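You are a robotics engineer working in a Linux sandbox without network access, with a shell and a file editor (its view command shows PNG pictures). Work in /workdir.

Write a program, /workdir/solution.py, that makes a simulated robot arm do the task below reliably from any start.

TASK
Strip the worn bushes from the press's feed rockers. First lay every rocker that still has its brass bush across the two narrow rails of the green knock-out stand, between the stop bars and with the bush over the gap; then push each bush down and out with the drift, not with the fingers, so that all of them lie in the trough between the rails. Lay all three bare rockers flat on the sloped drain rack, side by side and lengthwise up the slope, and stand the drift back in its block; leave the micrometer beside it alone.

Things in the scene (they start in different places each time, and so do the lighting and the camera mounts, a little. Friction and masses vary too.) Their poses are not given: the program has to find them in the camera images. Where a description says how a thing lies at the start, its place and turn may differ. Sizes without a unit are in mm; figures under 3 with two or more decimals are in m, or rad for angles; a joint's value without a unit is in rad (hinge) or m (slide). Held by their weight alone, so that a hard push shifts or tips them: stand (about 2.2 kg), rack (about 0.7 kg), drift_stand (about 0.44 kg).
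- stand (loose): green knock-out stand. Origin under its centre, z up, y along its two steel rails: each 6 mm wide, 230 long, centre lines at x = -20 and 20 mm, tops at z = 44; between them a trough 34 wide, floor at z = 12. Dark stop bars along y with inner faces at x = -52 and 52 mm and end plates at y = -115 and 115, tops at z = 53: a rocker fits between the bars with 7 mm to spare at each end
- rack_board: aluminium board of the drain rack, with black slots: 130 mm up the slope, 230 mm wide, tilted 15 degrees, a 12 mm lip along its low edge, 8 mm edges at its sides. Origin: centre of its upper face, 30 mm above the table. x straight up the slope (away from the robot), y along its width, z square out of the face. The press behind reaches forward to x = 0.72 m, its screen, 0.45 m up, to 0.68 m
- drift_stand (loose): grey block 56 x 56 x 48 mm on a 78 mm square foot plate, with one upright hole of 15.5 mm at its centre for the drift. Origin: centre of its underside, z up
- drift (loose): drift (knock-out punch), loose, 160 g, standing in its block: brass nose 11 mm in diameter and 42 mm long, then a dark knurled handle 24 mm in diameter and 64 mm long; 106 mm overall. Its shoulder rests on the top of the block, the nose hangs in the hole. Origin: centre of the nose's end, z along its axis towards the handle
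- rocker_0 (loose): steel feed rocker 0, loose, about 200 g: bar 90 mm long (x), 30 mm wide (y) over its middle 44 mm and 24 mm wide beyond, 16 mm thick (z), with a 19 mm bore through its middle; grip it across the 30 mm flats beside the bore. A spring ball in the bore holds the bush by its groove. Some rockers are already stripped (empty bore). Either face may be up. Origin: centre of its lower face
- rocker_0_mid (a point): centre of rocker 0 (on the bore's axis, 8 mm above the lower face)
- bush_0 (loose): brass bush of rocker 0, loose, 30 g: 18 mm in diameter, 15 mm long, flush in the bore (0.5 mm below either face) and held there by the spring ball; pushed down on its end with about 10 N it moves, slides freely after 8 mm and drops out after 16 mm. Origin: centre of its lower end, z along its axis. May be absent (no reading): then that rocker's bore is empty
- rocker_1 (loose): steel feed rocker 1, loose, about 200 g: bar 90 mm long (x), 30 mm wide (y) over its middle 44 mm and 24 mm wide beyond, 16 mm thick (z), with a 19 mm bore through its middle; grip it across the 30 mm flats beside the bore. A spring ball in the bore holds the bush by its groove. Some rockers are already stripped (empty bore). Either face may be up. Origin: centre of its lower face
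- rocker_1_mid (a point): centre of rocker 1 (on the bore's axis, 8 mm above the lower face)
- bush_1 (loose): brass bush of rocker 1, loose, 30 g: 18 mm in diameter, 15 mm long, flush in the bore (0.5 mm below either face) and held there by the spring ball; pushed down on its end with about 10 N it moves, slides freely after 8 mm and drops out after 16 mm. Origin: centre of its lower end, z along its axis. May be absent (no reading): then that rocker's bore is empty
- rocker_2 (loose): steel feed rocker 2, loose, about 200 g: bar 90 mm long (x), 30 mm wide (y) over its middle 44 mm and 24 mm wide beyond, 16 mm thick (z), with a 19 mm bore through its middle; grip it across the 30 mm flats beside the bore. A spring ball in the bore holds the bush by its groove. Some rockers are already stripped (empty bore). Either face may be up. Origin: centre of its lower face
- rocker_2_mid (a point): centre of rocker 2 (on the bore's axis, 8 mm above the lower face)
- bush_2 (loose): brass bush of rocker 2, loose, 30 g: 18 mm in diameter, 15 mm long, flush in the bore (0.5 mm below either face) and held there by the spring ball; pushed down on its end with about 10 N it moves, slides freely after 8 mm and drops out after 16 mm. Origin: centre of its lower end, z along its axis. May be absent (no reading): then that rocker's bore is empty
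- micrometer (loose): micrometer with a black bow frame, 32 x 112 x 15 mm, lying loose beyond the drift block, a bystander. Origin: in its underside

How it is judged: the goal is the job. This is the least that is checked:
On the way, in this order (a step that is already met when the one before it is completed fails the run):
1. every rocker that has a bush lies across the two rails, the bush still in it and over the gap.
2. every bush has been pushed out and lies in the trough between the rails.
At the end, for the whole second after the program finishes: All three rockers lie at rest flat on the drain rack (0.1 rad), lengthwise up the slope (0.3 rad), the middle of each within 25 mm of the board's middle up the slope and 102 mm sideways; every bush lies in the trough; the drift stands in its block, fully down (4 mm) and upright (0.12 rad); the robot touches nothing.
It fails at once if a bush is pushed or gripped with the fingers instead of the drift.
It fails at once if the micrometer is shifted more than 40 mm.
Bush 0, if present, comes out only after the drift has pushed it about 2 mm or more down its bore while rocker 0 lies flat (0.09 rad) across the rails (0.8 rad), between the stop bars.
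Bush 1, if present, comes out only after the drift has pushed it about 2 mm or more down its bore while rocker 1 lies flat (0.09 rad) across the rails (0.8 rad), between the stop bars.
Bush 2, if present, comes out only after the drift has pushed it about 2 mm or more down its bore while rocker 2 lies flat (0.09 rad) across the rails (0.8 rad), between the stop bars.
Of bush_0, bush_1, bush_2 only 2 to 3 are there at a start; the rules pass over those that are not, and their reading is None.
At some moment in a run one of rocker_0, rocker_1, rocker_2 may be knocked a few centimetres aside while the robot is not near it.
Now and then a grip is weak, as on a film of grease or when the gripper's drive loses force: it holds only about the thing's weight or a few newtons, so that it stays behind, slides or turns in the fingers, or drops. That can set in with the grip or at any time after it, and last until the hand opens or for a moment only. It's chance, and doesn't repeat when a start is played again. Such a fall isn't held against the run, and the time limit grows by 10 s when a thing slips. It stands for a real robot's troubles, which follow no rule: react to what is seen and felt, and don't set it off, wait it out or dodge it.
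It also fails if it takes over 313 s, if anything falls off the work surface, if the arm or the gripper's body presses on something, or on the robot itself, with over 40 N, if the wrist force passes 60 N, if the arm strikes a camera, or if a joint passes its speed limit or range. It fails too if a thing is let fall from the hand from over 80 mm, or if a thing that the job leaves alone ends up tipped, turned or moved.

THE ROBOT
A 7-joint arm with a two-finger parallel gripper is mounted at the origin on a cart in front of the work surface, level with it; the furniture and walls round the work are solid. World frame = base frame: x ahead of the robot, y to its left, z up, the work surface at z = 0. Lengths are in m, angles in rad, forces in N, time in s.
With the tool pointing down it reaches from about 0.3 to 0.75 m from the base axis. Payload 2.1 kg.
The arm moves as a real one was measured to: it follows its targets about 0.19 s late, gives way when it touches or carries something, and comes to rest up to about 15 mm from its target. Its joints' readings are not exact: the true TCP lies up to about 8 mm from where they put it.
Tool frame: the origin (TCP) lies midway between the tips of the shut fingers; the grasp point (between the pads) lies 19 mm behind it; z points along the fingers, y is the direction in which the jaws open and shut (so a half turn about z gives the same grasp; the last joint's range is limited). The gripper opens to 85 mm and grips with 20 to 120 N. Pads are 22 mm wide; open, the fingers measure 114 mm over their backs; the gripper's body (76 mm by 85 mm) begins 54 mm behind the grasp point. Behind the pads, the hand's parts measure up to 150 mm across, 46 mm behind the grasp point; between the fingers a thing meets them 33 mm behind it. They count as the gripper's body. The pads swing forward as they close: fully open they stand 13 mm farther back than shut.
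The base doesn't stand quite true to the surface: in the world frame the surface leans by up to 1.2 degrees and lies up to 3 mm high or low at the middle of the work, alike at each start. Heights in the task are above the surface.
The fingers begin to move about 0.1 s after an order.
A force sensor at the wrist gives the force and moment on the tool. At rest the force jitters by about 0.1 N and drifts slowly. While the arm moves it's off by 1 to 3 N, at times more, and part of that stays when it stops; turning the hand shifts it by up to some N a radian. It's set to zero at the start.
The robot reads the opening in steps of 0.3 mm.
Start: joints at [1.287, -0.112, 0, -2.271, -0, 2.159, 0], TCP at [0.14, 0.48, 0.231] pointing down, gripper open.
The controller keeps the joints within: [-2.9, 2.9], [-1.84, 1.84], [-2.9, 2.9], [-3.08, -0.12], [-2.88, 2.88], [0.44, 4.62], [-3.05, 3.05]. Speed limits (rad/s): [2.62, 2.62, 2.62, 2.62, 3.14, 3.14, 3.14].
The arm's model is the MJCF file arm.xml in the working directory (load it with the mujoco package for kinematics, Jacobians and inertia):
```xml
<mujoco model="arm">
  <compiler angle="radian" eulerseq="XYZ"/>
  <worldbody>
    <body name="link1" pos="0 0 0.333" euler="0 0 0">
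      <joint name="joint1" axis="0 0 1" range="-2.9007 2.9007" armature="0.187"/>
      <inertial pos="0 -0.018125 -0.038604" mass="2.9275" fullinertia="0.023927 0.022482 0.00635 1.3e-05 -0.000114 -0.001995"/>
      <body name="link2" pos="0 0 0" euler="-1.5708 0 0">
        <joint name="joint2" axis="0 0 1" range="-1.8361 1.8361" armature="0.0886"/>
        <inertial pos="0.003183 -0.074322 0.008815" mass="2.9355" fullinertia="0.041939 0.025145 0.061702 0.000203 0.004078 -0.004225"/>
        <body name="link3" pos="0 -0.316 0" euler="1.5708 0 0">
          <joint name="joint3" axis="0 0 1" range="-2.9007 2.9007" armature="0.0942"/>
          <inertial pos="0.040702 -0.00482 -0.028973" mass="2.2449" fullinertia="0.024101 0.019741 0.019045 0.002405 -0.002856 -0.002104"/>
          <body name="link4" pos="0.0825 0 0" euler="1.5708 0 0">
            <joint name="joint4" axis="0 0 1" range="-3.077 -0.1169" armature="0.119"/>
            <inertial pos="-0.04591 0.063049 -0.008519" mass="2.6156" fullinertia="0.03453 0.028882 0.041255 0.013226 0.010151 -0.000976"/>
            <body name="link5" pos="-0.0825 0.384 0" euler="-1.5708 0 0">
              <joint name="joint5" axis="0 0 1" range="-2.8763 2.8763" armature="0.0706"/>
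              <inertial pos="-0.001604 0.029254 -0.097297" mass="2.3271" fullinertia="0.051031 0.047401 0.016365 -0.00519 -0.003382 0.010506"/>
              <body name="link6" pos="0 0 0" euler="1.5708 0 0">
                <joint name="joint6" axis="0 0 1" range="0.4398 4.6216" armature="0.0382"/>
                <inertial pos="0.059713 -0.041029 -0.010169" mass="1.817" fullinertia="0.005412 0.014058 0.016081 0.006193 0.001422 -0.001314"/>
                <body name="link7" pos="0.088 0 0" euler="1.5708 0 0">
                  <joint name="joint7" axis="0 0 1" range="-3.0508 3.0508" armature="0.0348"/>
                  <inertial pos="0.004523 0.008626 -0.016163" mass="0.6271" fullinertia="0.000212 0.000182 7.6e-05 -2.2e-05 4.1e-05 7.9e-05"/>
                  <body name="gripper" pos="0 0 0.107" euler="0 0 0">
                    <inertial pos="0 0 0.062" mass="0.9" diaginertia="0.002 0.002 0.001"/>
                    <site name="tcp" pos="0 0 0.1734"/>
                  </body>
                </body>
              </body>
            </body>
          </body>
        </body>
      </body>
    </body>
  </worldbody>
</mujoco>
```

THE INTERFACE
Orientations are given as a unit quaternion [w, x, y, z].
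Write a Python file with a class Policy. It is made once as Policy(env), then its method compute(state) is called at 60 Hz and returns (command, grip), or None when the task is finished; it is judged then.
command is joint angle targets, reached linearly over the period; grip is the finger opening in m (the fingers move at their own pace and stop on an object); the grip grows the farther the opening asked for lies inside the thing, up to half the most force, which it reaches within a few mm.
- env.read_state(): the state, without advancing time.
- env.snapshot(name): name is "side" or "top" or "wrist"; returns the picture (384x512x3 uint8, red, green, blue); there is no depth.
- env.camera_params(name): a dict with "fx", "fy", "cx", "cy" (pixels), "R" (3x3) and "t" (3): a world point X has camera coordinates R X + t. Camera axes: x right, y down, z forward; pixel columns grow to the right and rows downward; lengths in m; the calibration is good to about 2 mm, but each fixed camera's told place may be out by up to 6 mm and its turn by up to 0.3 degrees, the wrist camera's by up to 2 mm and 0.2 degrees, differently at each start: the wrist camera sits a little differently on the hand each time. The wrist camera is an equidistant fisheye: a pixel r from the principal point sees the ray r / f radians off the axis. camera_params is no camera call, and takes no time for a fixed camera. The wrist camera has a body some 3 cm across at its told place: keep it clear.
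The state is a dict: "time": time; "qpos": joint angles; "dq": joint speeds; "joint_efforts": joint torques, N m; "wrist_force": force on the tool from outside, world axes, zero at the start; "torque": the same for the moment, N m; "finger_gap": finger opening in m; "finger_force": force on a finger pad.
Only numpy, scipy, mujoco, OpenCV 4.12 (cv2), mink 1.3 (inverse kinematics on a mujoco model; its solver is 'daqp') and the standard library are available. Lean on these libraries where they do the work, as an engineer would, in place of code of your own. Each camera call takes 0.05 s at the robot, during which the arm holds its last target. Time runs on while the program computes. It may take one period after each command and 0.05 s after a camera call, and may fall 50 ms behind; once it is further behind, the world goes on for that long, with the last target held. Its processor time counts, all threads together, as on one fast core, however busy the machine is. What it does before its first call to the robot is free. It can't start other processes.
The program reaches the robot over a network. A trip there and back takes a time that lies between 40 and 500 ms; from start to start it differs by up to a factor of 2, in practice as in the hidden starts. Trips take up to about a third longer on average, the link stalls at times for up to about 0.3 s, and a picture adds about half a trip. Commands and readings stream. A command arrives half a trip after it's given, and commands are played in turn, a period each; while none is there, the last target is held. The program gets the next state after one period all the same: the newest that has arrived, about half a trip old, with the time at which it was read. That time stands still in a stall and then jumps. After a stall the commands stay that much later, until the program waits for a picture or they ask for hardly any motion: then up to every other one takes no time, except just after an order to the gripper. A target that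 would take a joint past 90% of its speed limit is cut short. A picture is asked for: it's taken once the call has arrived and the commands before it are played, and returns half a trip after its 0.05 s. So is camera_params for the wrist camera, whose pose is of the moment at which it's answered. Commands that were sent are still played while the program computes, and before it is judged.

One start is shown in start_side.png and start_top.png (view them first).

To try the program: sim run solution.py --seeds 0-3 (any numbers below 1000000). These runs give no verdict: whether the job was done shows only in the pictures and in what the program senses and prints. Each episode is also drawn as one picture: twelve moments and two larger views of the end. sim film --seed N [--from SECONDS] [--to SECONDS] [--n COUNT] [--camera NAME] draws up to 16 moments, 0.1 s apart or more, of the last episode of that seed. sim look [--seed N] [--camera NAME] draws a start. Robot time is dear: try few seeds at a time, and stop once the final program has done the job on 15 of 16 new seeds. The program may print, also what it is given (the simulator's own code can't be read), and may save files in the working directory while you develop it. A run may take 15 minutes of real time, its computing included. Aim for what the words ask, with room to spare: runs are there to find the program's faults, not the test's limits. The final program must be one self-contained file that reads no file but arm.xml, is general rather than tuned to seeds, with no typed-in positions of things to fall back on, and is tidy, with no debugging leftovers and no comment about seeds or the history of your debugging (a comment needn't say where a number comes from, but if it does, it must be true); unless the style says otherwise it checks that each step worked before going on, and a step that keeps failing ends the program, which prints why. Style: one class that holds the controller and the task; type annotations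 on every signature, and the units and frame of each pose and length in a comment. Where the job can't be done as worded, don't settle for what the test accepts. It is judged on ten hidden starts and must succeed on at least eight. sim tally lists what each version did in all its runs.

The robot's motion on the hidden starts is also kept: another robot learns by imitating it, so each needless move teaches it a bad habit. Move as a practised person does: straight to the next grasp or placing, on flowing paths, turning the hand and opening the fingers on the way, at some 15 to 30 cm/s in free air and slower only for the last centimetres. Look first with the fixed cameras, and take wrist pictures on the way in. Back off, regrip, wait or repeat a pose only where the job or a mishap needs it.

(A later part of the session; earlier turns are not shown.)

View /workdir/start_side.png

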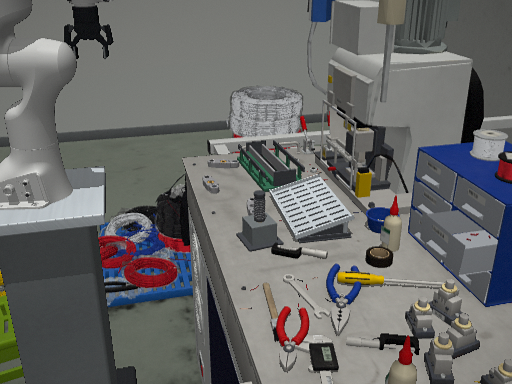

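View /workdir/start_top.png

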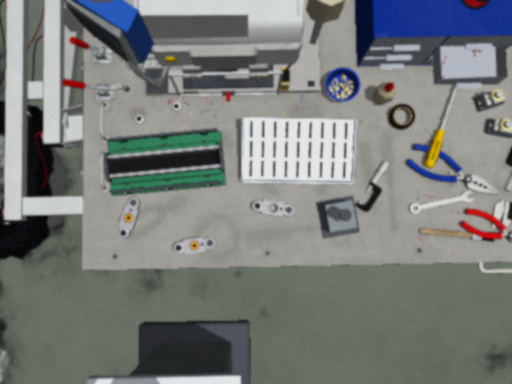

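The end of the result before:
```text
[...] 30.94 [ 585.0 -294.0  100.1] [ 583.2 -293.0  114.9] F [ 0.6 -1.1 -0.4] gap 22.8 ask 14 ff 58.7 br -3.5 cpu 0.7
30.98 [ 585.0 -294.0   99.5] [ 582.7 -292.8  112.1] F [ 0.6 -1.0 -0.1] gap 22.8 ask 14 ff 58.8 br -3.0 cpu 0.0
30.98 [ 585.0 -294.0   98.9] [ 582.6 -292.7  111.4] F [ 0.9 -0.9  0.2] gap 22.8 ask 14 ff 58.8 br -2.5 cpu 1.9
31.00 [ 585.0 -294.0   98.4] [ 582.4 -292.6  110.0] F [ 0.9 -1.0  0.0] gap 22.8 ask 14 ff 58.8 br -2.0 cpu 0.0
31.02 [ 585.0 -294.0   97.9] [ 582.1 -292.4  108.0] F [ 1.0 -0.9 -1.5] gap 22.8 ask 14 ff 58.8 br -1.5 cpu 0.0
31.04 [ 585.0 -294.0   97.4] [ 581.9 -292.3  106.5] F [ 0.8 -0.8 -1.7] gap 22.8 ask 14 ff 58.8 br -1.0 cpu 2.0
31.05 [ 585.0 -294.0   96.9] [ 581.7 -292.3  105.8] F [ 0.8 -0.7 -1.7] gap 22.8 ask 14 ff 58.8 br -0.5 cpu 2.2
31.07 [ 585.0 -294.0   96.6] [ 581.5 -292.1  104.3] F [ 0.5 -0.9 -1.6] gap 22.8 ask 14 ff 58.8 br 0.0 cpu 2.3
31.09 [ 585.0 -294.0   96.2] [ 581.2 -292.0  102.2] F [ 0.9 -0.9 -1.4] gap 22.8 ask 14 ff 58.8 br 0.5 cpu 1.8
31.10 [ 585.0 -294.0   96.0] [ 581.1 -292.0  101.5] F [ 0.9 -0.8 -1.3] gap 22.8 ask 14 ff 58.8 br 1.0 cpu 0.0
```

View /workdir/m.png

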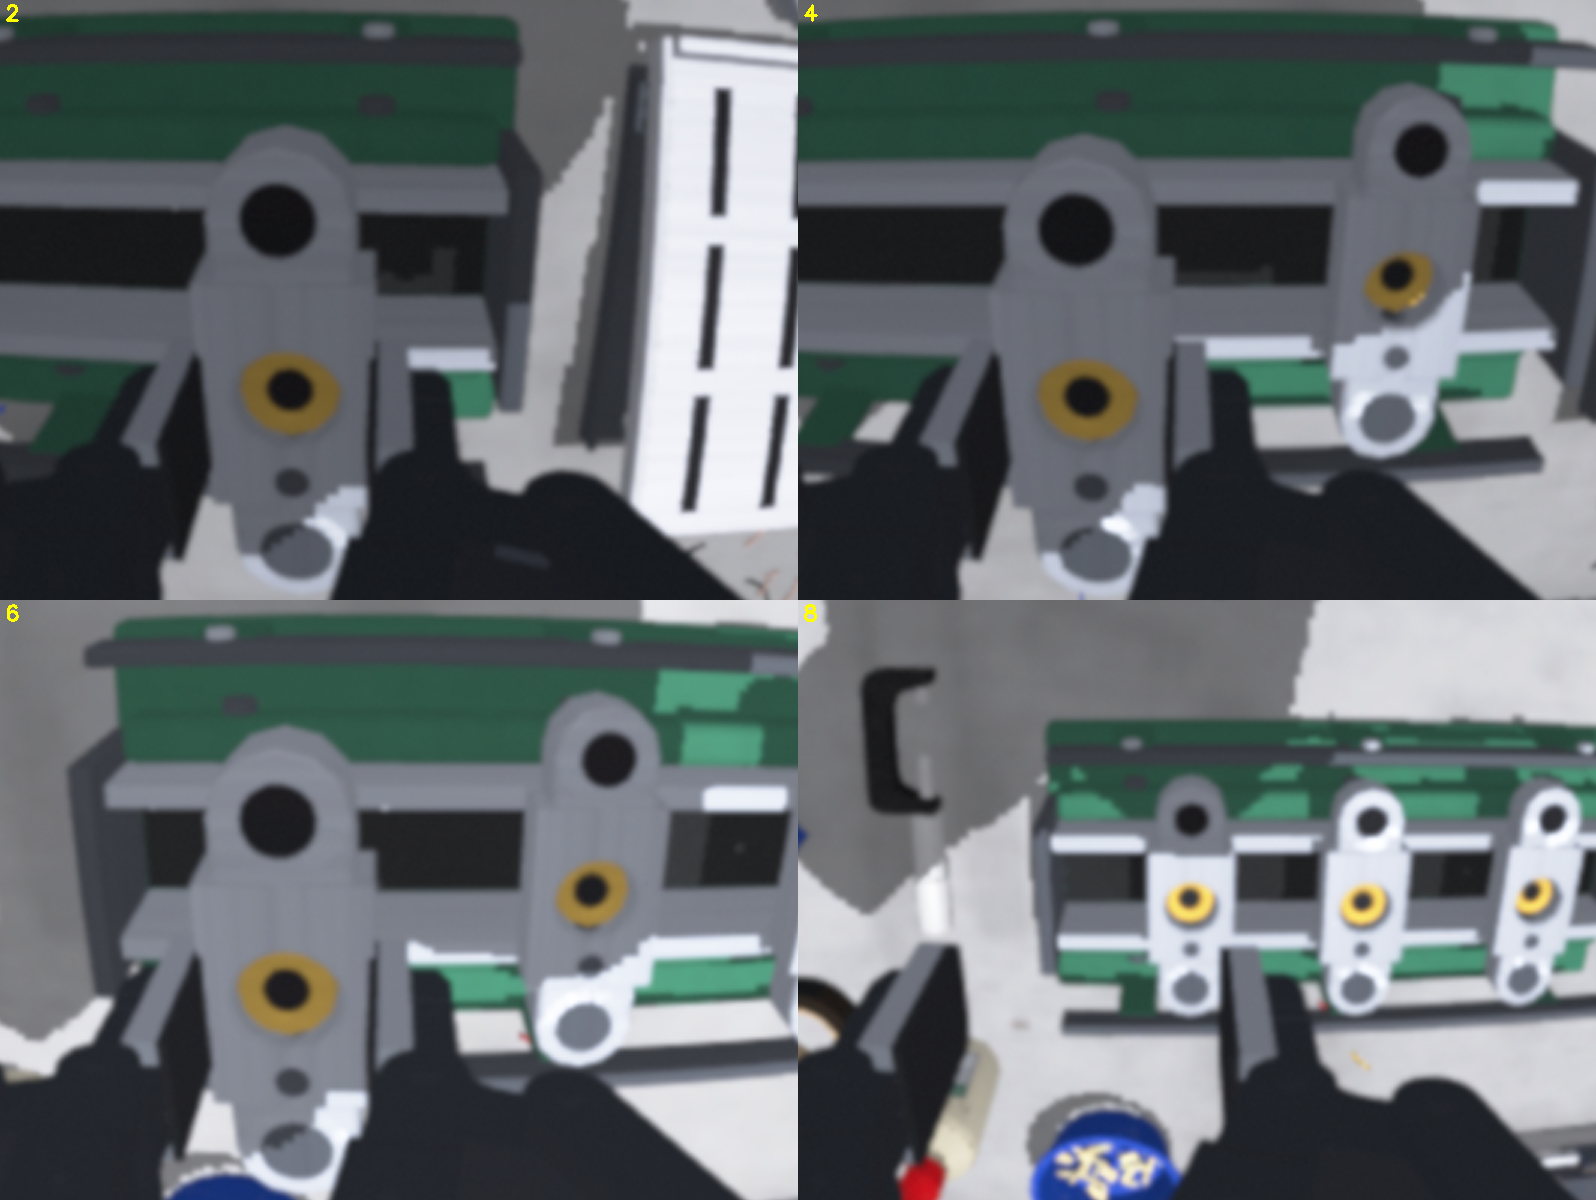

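```bash
cd /workdir; python - <<'E'
s=open('solution.py').read()
def rep(a,b,n=1):
    global s
    assert s.count(a)>=1,a
    s=s.replace(a,b)
rep("FRICTION = np.array([0.62, 0.88, 0.5, 0.62, 0.8, 0.68, 0.31]) ","FRICTION = np.array([0.66, 0.95, 0.5, 0.58, 0.82, 0.7, 0.31]) ")
rep("[-0.15, -1.2, 0.0, 0.75, 0.06, 0.09, -0.08]","[-0.25, -1.3, 0.0, 0.75, 0.05, 0.1, -0.07]")
rep("int((0.25 + 1.5 * self.trip) / DT)]","int((0.5 + 1.5 * self.trip) / DT)]")
rep("np.clip(error, -0.02, 0.02)","np.clip(error, -0.008, 0.008)")
rep("self.cover(view, view.hand, (-20, -60, 62), (40, 60, 70))","self.cover(view, view.hand, (-2, -60, 62), (60, 60, 70))")
rep('''        self.opening = thing.width - 0.010
        self.touching = True
        yield from self.rest(70, lambda: self.state["finger_force"] > 15)
''','''        self.touching = True
        for self.opening in np.arange(thing.width + 0.004, thing.width - 0.003, -0.0007):
            yield from self.rest(1)
        self.opening = thing.width - 0.010
        yield from self.rest(70, lambda: self.state["finger_force"] > 35)
''')
rep('''        shape = self.rocker_shape(rocker.bush)
        return max(''','''        shape = self.rocker_shape(False)
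        return max(''')
rep("self.bore_edges = ring((0, 0, 8), 9.5, 16, EITHER, 0.5)","self.bore_edges = ring((0, 0, 8), 9.5, 16, EITHER, 0.25)")
rep("match > 0.55 and not taken","match > 0.5 and not taken")
rep('''        yield from self.lower(goal, 0.015, 6)
''','''        yield from self.set_down(goal, 0.012)
''')
rep("frame @ self.pose((x, y, z - 0.0015))","frame @ self.pose((x, y, z))")
rep('''    def dropped(self)''','''    def set_down(self, goal: Array, run_in: float) -> Steps:
        """Lower the held thing to a hand pose until it is felt to rest; returns the hand's height above that."""
        calm = self.state["wrist_force"].copy()

        def landed() -> bool:
            return (self.state["wrist_force"] - calm) @ goal[:3, 2] > 3.5

        for height, speed in ((run_in, NEAR), (0.003, SLOW), (-0.008, TOUCH)):
            if not (yield from self.move(goal @ self.pose((0, 0, height)), speed, landed)):
                break
        else:
            yield from self.rest(until=landed)
        self.halt()
        return (self.hand()[:3, 3] - goal[:3, 3]) @ goal[:3, 2]

    def dropped(self)''')
rep("FAST, NEAR, SLOW = 0.28, 0.16, 0.06    # m/s: free air, beside things, last centimetres","FAST, NEAR, SLOW, TOUCH = 0.28, 0.16, 0.07, 0.025    # m/s: free air, beside things, last centimetres")
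rep('''        if not (yield from self.lower(self.aim(self.block, hole + (0, 0, NOSE_END - SHOULDER)), 0.055, 5)):''','''        if (yield from self.set_down(self.aim(self.block, hole + (0, 0, NOSE_END - SHOULDER)), 0.055)) > 0.012:''')
rep('''            yield from self.release()
            return f"{rocker.name} slipped out"''','''            self.held = None
            yield from self.release()
            return f"{rocker.name} slipped out"''')
rep('''            yield from self.release()
            return "the drift slipped out"''','''            self.held = None
            yield from self.release()
            return "the drift slipped out"''')
rep("self.touching, self.load = True, -5.0","self.touching, self.load = True, -1.0")
rep("(0.001, 0.002, 0.003, 0.005, 0.03, 1e-4)","(0.002, 0.002, 0.002, 0.005, 0.02, 1e-4)")
rep("TRIES = 5","TRIES = 3")
open('solution.py','w').write(s)
E
python dev/mk.py; sim run dev/run.py --seeds 1-4; MUJOCO_GL=osmesa python -c "
import mujoco
m=mujoco.MjModel.from_xml_path('arm.xml'); mujoco.Renderer(m); print('ok')" 2>&1 | tail -1
```

```text
seed 1: ran (61.08 s, 0.49 s of it while the program computed)
  peaks (forces smoothed over 0.04 s; joint_speed as a share of its limit): {'wrist_N': 25.26, 'joint_speed': 0.59}
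  printed:
    59.6 s, racking rocker 3: rocker 3 is not to be seen
    Stopped: racking rocker 3 failed 3 times.
    log 1068
seed 2: ran (50.93 s, 0.3 s of it while the program computed)
  peaks (forces smoothed over 0.04 s; joint_speed as a share of its limit): {'wrist_N': 6.0, 'joint_speed': 0.48}
  printed:
    25.3 s, returning the drift: the drift missed its hole
    26.8 s, returning the drift: the drift missed its hole
    Done.
    log 2178
seed 3: ran (51.17 s, 0.36 s of it while the program computed)
  peaks (forces smoothed over 0.04 s; joint_speed as a share of its limit): {'wrist_N': 12.92, 'joint_speed': 0.61}
  printed:
    48.4 s, racking rocker 1: the fingers met something beside rocker 1
    49.8 s, racking rocker 1: the fingers met something beside rocker 1
    Stopped: racking rocker 1 failed 3 times.
    log 1199
seed 4: ran (56.24 s, 0.3 s of it while the program computed)
  peaks (forces smoothed over 0.04 s; joint_speed as a share of its limit): {'wrist_N': 7.21, 'joint_speed': 0.43}
  printed:
    21.7 s, stripping rocker 3: the drift slipped out
    24.6 s, stripping rocker 3: the drift slipped out
    Done.
    log 1419
seed 1 drawn, picture: /workdir/pics/film_10_1.png
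seed 2 drawn, picture: /workdir/pics/film_10_2.png
seed 3 drawn, picture: /workdir/pics/film_10_3.png
seed 4 drawn, picture: /workdir/pics/film_10_4.png
4 run
AttributeError: 'NoneType' object has no attribute 'glGetError'
```

```bash
cd /workdir; for t in 1068 2178 1199 1419; do echo == $t; grep -v cpu data/run$t.txt | cut -c1-175; done | head -230
```

```bash
cd /workdir; for t in 1068 2178 1199 1419; do echo == $t; grep -v cpu data/run$t.txt | cut -c1-175; done | tail -n +231
```

View /workdir/pics/film_10_1.png

```text
== 1068
  0.19 PIC 0 top err [-0.  0.  0.] dq 0.001
  0.19 trip 0.050 stand [ 585.1 -263.9   -0. ] [ 2.2 -0.   0. ] rack [596.6 -12.7  30. ] [  2.6 -15.   -0. ] block [ 432.7 -444.5    0. ] [27.5  0.   0. ]
  0.19   rocker 1 [429.3 -68.2   8. ] [114.6   0.    0. ] True
  0.19   rocker 2 [ 471.3 -252.8    8. ] [4.6 0.  0. ] True
  0.19   rocker 3 [477.6  76.6   8. ] [174.2   0.    0. ] True
  2.92 PIC 1 wrist err [ 1.4 -1.5 -0.6] dq 0.002
  2.92   spot rocker 3 True [486.2  66.3  13.4] [-5.6  0.1  0. ] m 0.75 d [  8.6 -10.2   5.4] brass 1.00
  4.30 grip rocker 3 True gap 28.9 ff 39 F [-1.3  0.2  1.8] err [ 1.1 -0.1 -0.1]
  6.13 PIC 2 wrist err [-0.3  0.3 -0.6] dq 0.009
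  6.13   in_hand True [-1.7 -2.2  4. ] [-0.2  0.8 -0. ] m 0.64 was [-1.1  0.   4.6] [ 0.   0.1 -0. ]
  6.13   locate [ 591.4 -279.2    5.1] [ 0.9 -0.  -0.1] m 0.75 d [  6.2 -15.3   5.1]
  6.94 HALT F [-1.2  1.3  2.3] at [ 591.3 -211.1   53.1]
  6.94 release gap 28.4 ff 60 F [-1.2  1.3  2.3] err [0. 0. 0.]
  8.31 PIC 3 wrist err [ 1.6  0.5 -0.2] dq 0.003
  8.31   spot rocker 2 True [ 478.9 -267.9   14. ] [ 3. -0. -0.] m 0.73 d [  7.6 -15.1   6. ] brass 1.00
  9.71 grip rocker 2 True gap 28.9 ff 37 F [-0.3  0.  -0.2] err [1.1 0.1 1.1]
 10.96 PIC 4 wrist err [-1.   1.1 -2. ] dq 0.022
 10.96   in_hand True [-1.8 -2.1  2.9] [-0.1  0.7  0. ] m 0.63 was [-1.1 -0.1  3.4] [-0.   0.1  0. ]
 10.96   locate [ 592.2 -280.2    3.6] [ 0.8  0.1 -0.1] m 0.66 d [ 0.8 -1.  -1.5]
 10.96   spot rocker 3 True [ 592.6 -215.    56.2] [ 1.1  0.1 -0.1] m 0.72 d [ 1.3 -1.2 -1.3] brass 0.88 on stand [ 1.3 65.  52.7] [0.2 0.1 0. ]
 11.90 HALT F [-1.6  0.3  1.5] at [ 593.9 -278.3   54.1]
 11.90 release gap 28.1 ff 61 F [-1.6  0.3  1.5] err [0. 0. 0.]
 13.76 PIC 5 wrist err [-0.2 -0.3  1.6] dq 0.003
 13.76   spot rocker 1 True [436.1 -79.9  13.9] [115.3  -0.    0. ] m 0.76 d [  6.8 -11.7   5.9] brass 1.00
 15.14 grip rocker 1 True gap 28.9 ff 37 F [-2.2  1.   4.5] err [1.4 0.3 1.7]
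 17.13 PIC 6 wrist err [-0.6  0.7 -0.7] dq 0.020
 17.13   in_hand True [-1.4 -2.1  2.7] [179.8  -0.6   0.1] m 0.73 was [-0.3 -1.3  2.8] [180.   -0.1   0.1]
 17.13   locate [ 593.7 -280.3    2.8] [ 0.8  0.1 -0.2] m 0.56 d [ 1.4 -0.1 -0.8]
 17.13   spot rocker 2 True [ 594.1 -281.7   56.6] [ 1.3  0.1 -0.2] m 0.72 d [ 1.3 -1.1 -0.5] brass 1.00 on stand [ 0.3 -1.7 53.8] [ 0.5  0.  -0. ]
 17.13   spot rocker 3 True [ 594.2 -215.2   54.9] [ 1.   0.3 -0.1] m 0.82 d [ 1.6 -0.1 -1.2] brass 0.71 on stand [ 1.3 64.9 52.4] [0.2 0.2 0.1]
 17.87 HALT F [-3.   2.4 11.3] at [ 595.7 -342.4   55.1]
 17.87 release gap 28.1 ff 62 F [-3.   2.4 11.3] err [0. 0. 0.]
 19.69 PIC 7 wrist err [ 1.9  1.1 -0.1] dq 0.012
 19.69   locate [ 438.8 -461.3    6.8] [27.1  0.1 -0. ] m 0.58 d [  6.1 -16.8   6.8]
 20.98 grip the drift True gap 22.8 ff 59 F [-1.5  1.6  0.1] err [0.3 0.1 2.4]
 22.47 PIC 8 wrist err [-1.  -0.1 -0.7] dq 0.016
 22.47   in_hand True [ 0.2 -2.5 12.9] [ 0.  -0.1  0. ] m 0.59 was [-0.3 -0.1 12.6] [-0.   0.1  0.1]
 22.47   locate [ 594.  -282.2    2.5] [ 0.7  0.1 -0.3] m 0.57 d [ 0.3 -1.9 -0.4]
 22.47   spot rocker 1 True [ 596.2 -347.3   56.3] [-179.4   -0.3    0.2] m 0.76 d [ 0.9 -2.4 -1.8] brass 1.00 on stand [  1.3 -65.4  53.5] [-0.1  0.2  0.1]
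 22.47   spot rocker 2 True [ 594.5 -283.4   55.9] [ 1.3  0.3 -0.2] m 0.80 d [ 0.5 -1.7 -0.7] brass 1.00 on stand [ 0.4 -1.6 53.4] [0.6 0.2 0.1]
 22.47   spot rocker 3 True [ 594.9 -216.7   54. ] [ 0.9  0.3 -0.1] m 0.83 d [ 0.7 -1.6 -1. ] brass 0.79 on stand [ 1.6 65.2 51.9] [0.2 0.1 0.2]
 24.58 PIC 9 wrist err [ 0.4 -0.7 -0.6] dq 0.019
 24.58   in_hand True [ 0.3 -2.7 12.8] [ 0.  -0.1  0. ] m 0.59 was [ 0.2 -2.5 12.9] [ 0.  -0.1  0. ]
 24.58   locate [ 593.1 -281.1    3.1] [ 0.7  0.2 -0.3] m 0.57 d [-0.8  1.   0.6]
 24.58   spot rocker 1 True [ 595.2 -345.9   57.1] [-179.5   -0.3    0.2] m 0.81 d [-1.   1.4  0.8] brass 0.25 on stand [  1.1 -65.1  53.6] [-0.2  0.2  0.1]
 24.58   spot rocker 2 True [ 593.8 -282.2   56. ] [ 1.2  0.5 -0.2] m 0.77 d [-0.7  1.2  0.2] brass 1.00 on stand [ 0.5 -1.4 52.9] [0.5 0.3 0.1]
 24.58   spot rocker 3 True [ 593.9 -215.9   54.9] [ 0.9  0.4 -0.1] m 0.77 d [-1.   0.9  0.9] brass 1.00 on stand [ 1.4 64.9 52.2] [0.2 0.2 0.3]
 26.73 PIC 10 wrist err [ 0.2 -0.6 -0.1] dq 0.013
 26.73   in_hand True [ 0.4 -2.7 12.7] [ 0. -0.  0.] m 0.61 was [ 0.3 -2.7 12.8] [ 0.  -0.1  0. ]
 26.73   locate [ 592.  -280.3    3.6] [ 0.6  0.2 -0.4] m 0.58 d [-1.2  0.9  0.5]
 26.73   spot rocker 1 True [ 594.2 -345.1   57.4] [-179.5   -0.4    0.2] m 0.80 d [-1.   0.8  0.3] brass 0.08 on stand [  1.3 -65.2  53.4] [-0.2  0.2  0.1]
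 26.73   spot rocker 2 True [ 592.9 -281.6   55.9] [ 1.1  0.5 -0.2] m 0.84 d [-1.   0.6 -0.1] brass 0.25 on stand [ 0.7 -1.7 52.4] [0.4 0.3 0.1]
 26.73   spot rocker 3 True [ 592.6 -215.1   55.9] [ 0.8  0.5 -0.1] m 0.78 d [-1.3  0.8  1. ] brass 1.00 on stand [ 1.2 64.8 52.8] [0.2 0.3 0.3]
 29.80 PIC 11 wrist err [0.3 2.4 0.5] dq 0.018
 29.80   in_hand True [ 0.5 -2.4 12.7] [0. 0. 0.] m 0.67 was [ 0.4 -2.7 12.7] [ 0. -0.  0.]
 29.80   locate [ 439.3 -461.2    5. ] [27.4  0.2 -0.1] m 0.59 d [ 0.4  0.1 -1.8]
 31.15 HALT F [-2.2  2.5  9.3] at [ 439.8 -458.2   74. ]
 31.15 release gap 22.8 ff 60 F [-2.2  2.5  9.3] err [0. 0. 0.]
 33.05 PIC 12 wrist err [-1.6 -2.8 -1.5] dq 0.023
 33.05   spot rocker 1 True [ 596.6 -345.8   57.4] [-179.3   -0.7    0.2] m 0.77 d [ 2.4 -0.7  0. ] brass 0.21 on stand [  3.7 -65.9  53.4] [0.1 0.5 0.1]
 34.22 grip rocker 1 True gap 28.6 ff 43 F [-0.9 -0.   1.5] err [ 0.  -0.6  1.3]
 35.86 PIC 13 wrist err [ 0.  -3.6  0.3] dq 0.004
 35.86   in_hand True [-0.7 -2.1  3.3] [179.9  -0.7  -0.1] m 0.72 was [0.  0.6 3.2] [180.   -0.   -0.1]
 35.86   locate [608.2 -25.6  34.8] [  1.3 -15.    0.2] m 0.86 d [ 11.5 -12.9   4.8]
 36.81 HALT F [-3.6 -0.6  2.9] at [600.8 -91.2  38.1]
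 36.81 release gap 28.1 ff 61 F [-3.6 -0.6  2.9] err [0. 0. 0.]
 38.18 PIC 14 wrist err [-0.3  0.3 -0.7] dq 0.005
 38.18   spot rocker 3 True [ 591.9 -213.5   56.8] [ 0.9  0.6 -0.1] m 0.74 d [-0.7  1.5  0.9] brass 0.21 on stand [ 0.4 66.4 53.7] [0.2 0.4 0.3]
 39.57 grip rocker 3 True gap 28.9 ff 44 F [-1.9  0.7  5.6] err [ 1.  -0.2 -0. ]
 41.14 PIC 15 wrist err [-0.5  0.  -1.5] dq 0.006
 41.14   in_hand True [-1.5 -2.1  4.5] [-0.1  0.7  0.1] m 0.65 was [-1.   0.2  4.5] [-0.   0.2  0.1]
 41.14   locate [607.1 -24.9  35. ] [  1.5 -15.    0.1] m 0.79 d [-1.   0.7  0.2]
 41.14   spot rocker 1 True [587.4 -93.6  37.4] [-178.7   14.8   -0.2] m 0.82 d [-13.1  -0.5  -4. ] brass 0.00 on rack [-20.1 -68.2   7.9] [-0.2  0.2  0.1]
 42.28 HALT F [-4.  -0.8  5.4] at [600.4 -23.3  37.4]
 42.28 release gap 28.4 ff 60 F [-4.  -0.8  5.4] err [0. 0. 0.]
 44.32 PIC 16 wrist err [ 1.2  3.  -1.2] dq 0.021
 44.32   spot rocker 2 True [ 593.3 -280.1   57.6] [ 1.3  0.6 -0.2] m 0.73 d [0.4 1.5 1.6] brass 0.21 on stand [ 1.1 -0.2 54. ] [0.7 0.4 0.1]
 45.48 grip rocker 2 True gap 28.9 ff 39 F [-0.1 -0.1 -0.5] err [ 0.4  0.1 -0.2]
 47.35 PIC 17 wrist err [ 1.2 -1.7  0.1] dq 0.026
 47.35   in_hand True [-0.6 -2.2  4. ] [-0.   0.7  0.1] m 0.66 was [-0.4 -0.1  4.6] [0.  0.1 0.1]
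 47.35   locate [606.2 -24.5  34.7] [  1.4 -15.    0.1] m 0.70 d [-0.9  0.4 -0.3]
 47.35   spot rocker 1 True [586.7 -93.5  36.5] [-178.9   14.7   -0.2] m 0.84 d [-0.7  0.1 -0.8] brass 0.00 on rack [-20.  -68.5   7.3] [-0.3  0.3  0. ]
 47.35   spot rocker 3 True [556.7  17.2  29.9] [ 86.4  -1.6 -15.1] m 0.79 d [-42.1  42.4 -11.8] brass 0.00 on rack [-48.1  42.8   7.8] [84.8 -0.2 -0.2]
 48.32 HALT F [-5.5  1.3 10.8] at [593.5 -31.9  51. ]
 48.32 release gap 28.4 ff 62 F [-5.5  1.3 10.8] err [0. 0. 0.]
 49.23 PIC 18 wrist err [ 0.4  0.3 -0.8] dq 0.004
 49.23   spot rocker 2 True [585.9 -38.6  37.6] [  4.8 -14.9  -0.7] m 0.73 d [ -9.9  -1.3 -14.6] brass 0.00 on rack [-19.2 -13.7   8.1] [3.3 0.1 0. ]
 50.62 grip rocker 2 True gap 28.9 ff 44 F [-4.  -0.3  5.8] err [ 0.3 -0.8  0.8]
 51.50 PIC 19 wrist err [1.3 0.3 1.3] dq 0.032
 51.50   in_hand True [-0.9 -2.2  3.4] [-0.4  0.6  0. ] m 0.64 was [-0.5  0.8  3.8] [0.  0.  0.1]
 51.50   locate [606.9 -24.5  34.1] [  1.4 -15.    0.1] m 0.69 d [ 0.7 -0.  -0.6]
 51.50   spot rocker 1 True [587.1 -93.2  36.6] [-178.8   14.5   -0.2] m 0.82 d [0.4 0.3 0.1] brass 0.00 on rack [-20.1 -68.2   8.1] [-0.2  0.5  0. ]
 51.50   spot rocker 3 True [555.7  16.4  29.1] [ 90.9  -0.3 -15.2] m 0.71 d [-1.  -0.8 -0.8] brass 0.00 on rack [-49.8  42.2   8.1] [89.4 -0.1 -0.2]
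 52.46 HALT F [-7.9 -0.1 10.6] at [598.9 -36.2  37.2]
 52.46 release gap 28.4 ff 61 F [-7.9 -0.1 10.6] err [0. 0. 0.]
 54.75 PIC 20 wrist err [-0.5  0.6 -0.3] dq 0.006
 54.75   spot rocker 3 True [552.8  18.6  29.1] [ 91.   -0.4 -15.2] m 0.76 d [-2.9  2.1 -0. ] brass 0.00 on rack [-52.6  44.4   8.8] [89.5 -0.2 -0.2]
 55.98 grip rocker 3 True gap 32.1 ff 55 F [-8.3  0.8 13.1] err [0.4 0.4 1.8]
 57.76 PIC 21 wrist err [-3.8 -6.7 14.1] dq 0.305
 57.76   in_hand True [2.6 4.  5.9] [179.8  -0.3   0.1] m 0.46 was [ 0.4 -0.9  2.9] [179.9   0.    0.1]
 57.76   locate None m 0.08 d None
 57.76   spot rocker 1 False [587.1 -93.2  36.6] [-178.8   14.5   -0.2] m 0.26 d [0. 0. 0.] brass 0.00 on rack [-20.1 -68.2   8.1] [-0.2  0.5  0. ]
 57.76   spot rocker 2 False [598.  -38.5  40.7] [  1.4 -15.    0.1] m 0.18 d [0. 0. 0.] brass 0.00 on rack [ -7.3 -13.8   8.8] [-0. -0.  0.]
 58.54 HALT F [-15.6  -2.9  28.7] at [595.   38.8  49.1]
 58.54 release gap 28.4 ff 65 F [-15.6  -2.9  28.7] err [0. 0. 0.]
 59.60 PIC 22 wrist err [ 0.4  0.6 -3.7] dq 0.007
 59.60   spot rocker 3 False [601.6  39.8  55.3] [-178.4   16.3   -0.1] m 0.29 d [0. 0. 0.] brass 0.00 on rack [ 1.9 64.4 21.4] [ 0.2 -1.3  0.1]
== 2178
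  0.30 PIC 0 top err [0. 0. 0.] dq 0.001
  0.30 trip 0.050 stand [607.1  -9.1   0. ] [-1.9 -0.   0. ] rack [ 600.9 -270.5   30. ] [ -5.3 -15.   -0. ] block [ 445.9 -411.     0. ] [2.3 0.  0. ]
  0.30   rocker 1 [433.5  88.1   8. ] [50.4  0.   0. ] False
  0.30   rocker 2 [ 465.7 -242.2    8. ] [151.3   0.    0. ] True
  0.30   rocker 3 [ 485.  -100.7    8. ] [100.8   0.    0. ] True
  3.48 PIC 1 wrist err [ 0.8 -1.5 -1.1] dq 0.004
  3.48   spot rocker 3 True [ 482.6 -107.8   12.1] [-80.6  -0.2   0. ] m 0.79 d [-2.4 -7.1  4.1] brass 1.00
  4.91 grip rocker 3 True gap 28.4 ff 60 F [-0.4  0.1  0.2] err [ 1.1 -0.3  0.3]
  6.67 PIC 2 wrist err [-0.3  0.2 -0.9] dq 0.012
  6.67   in_hand True [-1.3 -0.6  4.8] [-0.1  0.6 -0.1] m 0.79 was [-0.5 -1.   4.2] [ 0.   0.  -0.1]
  6.67   locate [608.7 -14.3   2.4] [-3.3 -0.1 -0.1] m 0.78 d [ 1.6 -5.2  2.4]
  7.39 HALT F [-2.3  0.4  8.9] at [606.2 -78.4  51.1]
  7.39 release gap 28.4 ff 61 F [-2.3  0.4  8.9] err [0. 0. 0.]
  8.98 PIC 3 wrist err [1.4 0.9 0.7] dq 0.009
  8.98   spot rocker 2 True [ 466.5 -250.3   12.6] [151.4  -0.   -0. ] m 0.80 d [ 0.9 -8.1  4.6] brass 1.00
 10.41 grip rocker 2 True gap 28.6 ff 43 F [-0.7 -0.1  1.8] err [1.1 0.  2.2]
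 12.27 PIC 4 wrist err [-0.7 -1.6 -0.9] dq 0.013
 12.27   in_hand True [-1.8 -0.5  3. ] [179.9  -0.6   0. ] m 0.80 was [-0.9 -0.5  2.3] [180.   -0.1   0. ]
 12.27   locate [607.3 -14.3   2.9] [-3.4 -0.2 -0.1] m 0.71 d [-1.4  0.   0.4]
 12.27   spot rocker 3 True [605.5 -79.6  54.7] [-3.6 -0.1 -0. ] m 0.78 d [-0.3 -0.5 -1.7] brass 1.00 on stand [  2.3 -65.3  51.7] [-0.2  0.1  0.1]
 12.99 HALT F [-0.5 -0.7  1.5] at [608.4 -15.7  53. ]
 12.99 release gap 28.4 ff 60 F [-0.5 -0.7  1.5] err [0. 0. 0.]
 15.52 PIC 5 wrist err [ 0.8  2.3 -0.1] dq 0.003
 15.52   locate [ 444.1 -417.4    5.1] [ 0.2  0.1 -0.3] m 0.64 d [-1.8 -6.4  5.1]
 16.75 grip the drift True gap 22.8 ff 60 F [-1.3  0.9  6.1] err [ 1.  -0.1  0.9]
 18.90 PIC 6 wrist err [-1.1 -1.4  0.5] dq 0.011
 18.90   in_hand True [-0.3 -0.1 14.3] [-0.  -0.2 -0. ] m 0.65 was [-0.9  0.  14.1] [-0.   0.1  0. ]
 18.90   locate [609.9 -15.5   1.5] [-3.4 -0.2 -0.1] m 0.59 d [ 2.6 -1.2 -1.4]
 18.90   spot rocker 2 True [611.3 -18.   54. ] [176.5   0.1   0.1] m 0.84 d [ 3.5 -2.3 -2.2] brass 1.00 on stand [ 1.7 -2.5 52.5] [-0.1  0.1  0. ]
 18.90   spot rocker 3 True [607.5 -80.7  55.3] [-3.6 -0.  -0. ] m 0.84 d [ 2.  -1.1  0.7] brass 1.00 on stand [  1.7 -65.3  53.8] [-0.2  0.2  0.1]
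 21.09 PIC 7 wrist err [ 0.2 -0.3  0.7] dq 0.005
 21.09   in_hand True [-0.3 -0.1 14.4] [-0.  -0.2 -0. ] m 0.70 was [-0.3 -0.1 14.3] [-0.  -0.2 -0. ]
 21.09   locate [608.4 -14.4   3. ] [-3.4 -0.2 -0.1] m 0.67 d [-1.4  1.1  1.6]
 21.09   spot rocker 2 True [609.7 -16.8  55.1] [176.5   0.1   0.1] m 0.83 d [-1.6  1.2  1.1] brass 1.00 on stand [ 1.6 -2.4 52. ] [-0.   0.1  0.1]
 21.09   spot rocker 3 True [606.6 -79.5  54.3] [-3.5  0.  -0. ] m 0.82 d [-0.9  1.1 -1. ] brass 0.25 on stand [  2.2 -65.2  51.1] [-0.1  0.2  0.1]
 24.60 PIC 8 wrist err [ 1.4  2.5 -0. ] dq 0.028
 24.60   in_hand True [ 0.5 -0.6 14.7] [-0.  -0.2 -0. ] m 0.45 was [-0.3 -0.1 14.4] [-0.  -0.2 -0. ]
 24.60   locate [ 445.  -416.4    4.6] [ 0.   0.2 -0.4] m 0.66 d [ 0.9  1.  -0.6]
 25.26 HALT F [-0.7  0.3  3.1] at [ 445.9 -413.4  112.8]
 26.03 PIC 9 wrist err [ 0.  -0.5  0.9] dq 0.014
 26.03   in_hand True [ 1.1 -0.5 15. ] [-0.   0.3 -0. ] m 0.48 was [ 0.5 -0.6 14.7] [-0.  -0.2 -0. ]
 26.03   locate [ 443.8 -417.5    5. ] [-0.1  0.2 -0.5] m 0.64 d [-1.2 -1.1  0.4]
 26.84 HALT F [-1.1  0.5  6.8] at [ 442.1 -415.5  112.6]
 27.65 PIC 10 wrist err [ 0.9 -0.9  1.2] dq 0.018
 27.65   in_hand True [ 1.6 -0.7 15.3] [-0.   0.8 -0. ] m 0.60 was [ 1.1 -0.5 15. ] [-0.   0.3 -0. ]
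 27.65   locate [ 443.9 -417.3    5.1] [-0.1  0.2 -0.5] m 0.68 d [0.1 0.2 0.1]
 29.04 HALT F [-1.8  2.1 12.6] at [ 443.3 -415.9   71.1]
 29.04 release gap 22.5 ff 61 F [-1.8  2.1 12.6] err [0. 0. 0.]
 31.82 PIC 11 wrist err [-0.5 -2.  -0.5] dq 0.007
 31.82   spot rocker 3 True [607.1 -79.4  55.6] [-3.4  0.2 -0. ] m 0.82 d [0.5 0.1 1.3] brass 0.17 on stand [  2.7 -65.1  52.4] [0.  0.4 0.1]
 33.01 grip rocker 3 True gap 28.6 ff 43 F [-1.3 -0.5  4. ] err [ 0.6 -0.7  1.8]
 34.15 PIC 12 wrist err [-0.4  0.1 -0.9] dq 0.010
 34.15   in_hand True [-1.6 -0.5  2.7] [-0.2  0.6  0. ] m 0.77 was [-0.6  0.7  2.7] [0.1 0.1 0. ]
 34.15   locate [ 599.8 -275.9   35.1] [ -6.6 -15.    0.2] m 0.89 d [-1.1 -5.4  5.1]
 35.29 HALT F [-2.2  0.5  5.2] at [ 600.4 -209.3   38.5]
 35.29 release gap 28.4 ff 60 F [-2.2  0.5  5.2] err [0. 0. 0.]
 37.03 PIC 13 wrist err [-0.2 -0.5  0.1] dq 0.016
 37.03   spot rocker 2 True [608.7 -17.   54.9] [176.6  -0.2   0.1] m 0.82 d [-1.1 -0.1 -0.2] brass 0.29 on stand [ 0.5 -2.6 51.8] [-0.   0.4  0.1]
 38.36 grip rocker 2 True gap 28.4 ff 59 F [-0.8 -0.3  2.1] err [ 1.1 -1.  -0.2]
 40.10 PIC 14 wrist err [-0.9  3.4  0.1] dq 0.017
 40.10   in_hand True [-1.8 -0.5  5.2] [179.3  -0.6  -0. ] m 0.75 was [-1.2  0.9  4.7] [-179.9   -0.2   -0. ]
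 40.10   locate [ 601.6 -277.2   34.9] [ -6.8 -15.    0.1] m 0.76 d [ 1.8 -1.3 -0.2]
 40.10   spot rocker 3 True [ 588.3 -209.    36.8] [ -6.2 -15.1   0.1] m 0.81 d [-11.    0.8  -4.2] brass 0.00 on rack [-20.   66.2   7.3] [ 0.6 -0.2  0.2]
 41.15 HALT F [-3.1  0.7  3.6] at [ 595.6 -274.7   36.4]
 41.15 release gap 28.4 ff 60 F [-3.1  0.7  3.6] err [0. 0. 0.]
 43.48 PIC 15 wrist err [ 1.2 -0.6  1.2] dq 0.014
 43.48   spot rocker 1 True [435.2  85.5  12.5] [47.5  0.  -0. ] m 0.78 d [ 1.8 -2.5  4.5] brass 0.00
 45.00 grip rocker 1 True gap 28.6 ff 43 F [-0.5 -0.5  0.1] err [2.  0.6 1.9]
 47.56 PIC 16 wrist err [-0.   3.9 -0.9] dq 0.017
 47.56   in_hand True [-2.4 -0.5  3.1] [-0.2  0.6  0.2] m 0.76 was [-1.8  1.1  2.6] [0.1 0.2 0.2]
 47.56   locate [ 602.6 -277.9   34.5] [ -6.8 -14.9  -0.1] m 0.69 d [ 1.  -0.7 -0.4]
 47.56   spot rocker 2 True [ 581.4 -274.6   36.8] [172.4  14.9  -0.4] m 0.82 d [-12.3   0.8  -4.6] brass 0.00 on rack [-20.1   0.7   7.8] [-0.7 -0.   0.2]
 47.56   spot rocker 3 True [ 589.3 -209.7   36.7] [ -6.3 -15.2   0.1] m 0.84 d [ 0.9 -0.8 -0.2] brass 0.00 on rack [-20.   66.1   7.7] [ 0.5 -0.3  0.4]
 48.48 HALT F [-2.9  1.   4.2] at [ 587.5 -339.6   39. ]
 48.48 release gap 28.4 ff 61 F [-2.9  1.   4.2] err [0. 0. 0.]
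 49.52 PIC 17 wrist err [-0.   0.7  0.9] dq 0.023
 49.52   spot rocker 1 True [ 572.2 -339.3   36.4] [ -7.2 -14.9   0.1] m 0.84 d [-13.6   1.3  -5.6] brass 0.00 on rack [-21.5 -64.6   7.6] [-0.3 -0.   0.1]
 49.52   spot rocker 2 True [ 580.2 -274.9   35.9] [172.3  14.8  -0.4] m 0.82 d [-1.1 -0.3 -0.9] brass 0.00 on rack [-21.4   0.3   7.2] [-0.8  0.1  0.2]
 49.52   spot rocker 3 True [ 588.2 -210.    35.8] [ -6.4 -15.2   0.2] m 0.83 d [-1.1 -0.2 -0.9] brass 0.00 on rack [-21.3  65.7   7.1] [ 0.4 -0.3  0.4]
== 1199
  0.15 PIC 0 top err [-0.  0.  0.] dq 0.001
  0.15 trip 0.050 stand [ 610.  -284.1   -0. ] [1. 0. 0.] rack [612.5 -30.4  30. ] [ -3.9 -15.    0. ] block [ 446.3 -425.     0. ] [87.1  0.   0. ]
  0.15   rocker 1 [491.6 -96.6   8. ] [22.9  0.   0. ] True
  0.15   rocker 2 [495.8  44.3   8. ] [165.   0.   0.] True
  0.15   rocker 3 [ 504.4 -280.2    8. ] [165.   0.   0.] True
  2.97 PIC 1 wrist err [ 0.5  0.5 -0. ] dq 0.003
  2.97   spot rocker 2 True [501.   46.   12.9] [-16.4  -0.   -0. ] m 0.74 d [5.2 1.7 4.9] brass 1.00
  4.29 grip rocker 2 True gap 28.9 ff 38 F [-0.9 -0.3  4.7] err [1.  0.1 1.1]
  6.08 PIC 2 wrist err [-0.4  0.  -0.5] dq 0.015
  6.08   in_hand True [-2.  -0.8  3.8] [-0.2  0.6 -0.1] m 0.69 was [-0.9 -0.4  3.4] [-0.   0.1 -0. ]
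  6.08   locate [ 610.8 -284.5    6.1] [-0.4 -0.  -0. ] m 0.73 d [ 0.8 -0.4  6.1]
  6.92 HALT F [-1.  -0.1  2. ] at [ 613.4 -218.5   53.6]
  6.92 release gap 28.4 ff 60 F [-1.  -0.1  2. ] err [0. 0. 0.]
  8.29 PIC 3 wrist err [ 1.2  0.1 -1.5] dq 0.010
  8.29   spot rocker 3 True [ 508.4 -280.9   13.9] [-18.  -0.  -0.] m 0.74 d [ 4.  -0.7  5.9] brass 1.00
  9.64 grip rocker 3 True gap 28.9 ff 37 F [-0.  -0.4 -0.5] err [1.2 0.8 1.4]
 10.80 PIC 4 wrist err [-0.4  1.  -1.7] dq 0.021
 10.80   in_hand True [-2.4 -0.7  3.3] [-0.2  0.6 -0. ] m 0.68 was [-0.9 -1.1  3.1] [-0.1  0.1 -0. ]
 10.80   locate [ 611.7 -285.8    4.4] [-0.4  0.  -0.1] m 0.68 d [ 0.9 -1.3 -1.7]
 10.80   spot rocker 2 True [ 613.6 -221.2   57. ] [-0.3  0.1 -0.1] m 0.73 d [ 1.4 -1.6 -0.5] brass 0.75 on stand [ 1.4 64.5 52.7] [0. 0. 0.]
 11.69 HALT F [-0.7  0.1  0.5] at [ 614.5 -284.7   54.5]
 11.69 release gap 28.1 ff 61 F [-0.7  0.1  0.5] err [0. 0. 0.]
 13.45 PIC 5 wrist err [ 1.7 -2.1  1.5] dq 0.008
 13.45   spot rocker 1 True [496.9 -96.5  13.3] [20.4 -0.  -0. ] m 0.73 d [5.4 0.1 5.3] brass 1.00
 14.81 grip rocker 1 True gap 28.9 ff 38 F [-1.2 -0.2  3.9] err [ 1.3 -0.2  1.5]
 16.78 PIC 6 wrist err [-0.8  0.8 -1.1] dq 0.026
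 16.78   in_hand True [-2.  -0.7  3.1] [-0.2  0.7  0.1] m 0.70 was [-1.1  0.6  3. ] [0.  0.1 0.1]
 16.78   locate [ 613.4 -285.6    3.5] [-0.4  0.1 -0.2] m 0.60 d [ 1.7  0.2 -0.9]
 16.78   spot rocker 2 True [ 615.4 -221.    55.5] [-0.2  0.2 -0.1] m 0.78 d [ 1.9  0.2 -1.5] brass 0.58 on stand [ 1.5 64.4 52.2] [0.2 0.2 0.1]
 16.78   spot rocker 3 True [ 614.5 -287.4   58.5] [-0.2  0.  -0.2] m 0.71 d [ 1.5 -1.6  0.6] brass 0.71 on stand [ 1.  -1.9 55. ] [ 0.2 -0.1 -0. ]
 17.50 HALT F [-4.5  2.3 18.2] at [ 614.4 -349.4   54.6]
 17.50 release gap 28.1 ff 62 F [-4.5  2.3 18.2] err [0. 0. 0.]
 19.18 PIC 7 wrist err [2.4 1.1 0.2] dq 0.011
 19.18   locate [ 447.3 -425.2    6.6] [84.8  0.2  0.1] m 0.61 d [ 1.  -0.3  6.6]
 20.42 grip the drift True gap 22.5 ff 59 F [-0.3 -0.6  0.3] err [1.1 0.5 1.2]
 21.82 PIC 8 wrist err [-1.6 -0.2 -1.4] dq 0.012
 21.82   in_hand True [-0.9 -0.8 13.7] [-0.1  0.2  0. ] m 0.67 was [-1.1 -0.5 13.7] [-0.1  0.1  0. ]
 21.82   locate [ 613.5 -287.     3.3] [-0.5  0.1 -0.2] m 0.58 d [ 0.1 -1.4 -0.2]
 21.82   spot rocker 1 True [ 614.4 -352.4   57. ] [-0.4  0.2 -0.3] m 0.75 d [ 1.  -1.9 -1. ] brass 0.92 on stand [  1.4 -65.7  53.5] [ 0.1  0.1 -0.1]
 21.82   spot rocker 2 True [ 615.9 -222.2   54.7] [-0.4  0.4 -0.1] m 0.79 d [ 0.5 -1.2 -0.8] brass 1.00 on stand [ 1.7 64.5 51.7] [0.1 0.2 0.1]
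 21.82   spot rocker 3 True [ 615.4 -288.2   55.8] [-0.3  0.1 -0.2] m 0.79 d [ 0.9 -0.8 -2.8] brass 0.92 on stand [ 1.8 -1.4 52.5] [0.2 0.  0. ]
```

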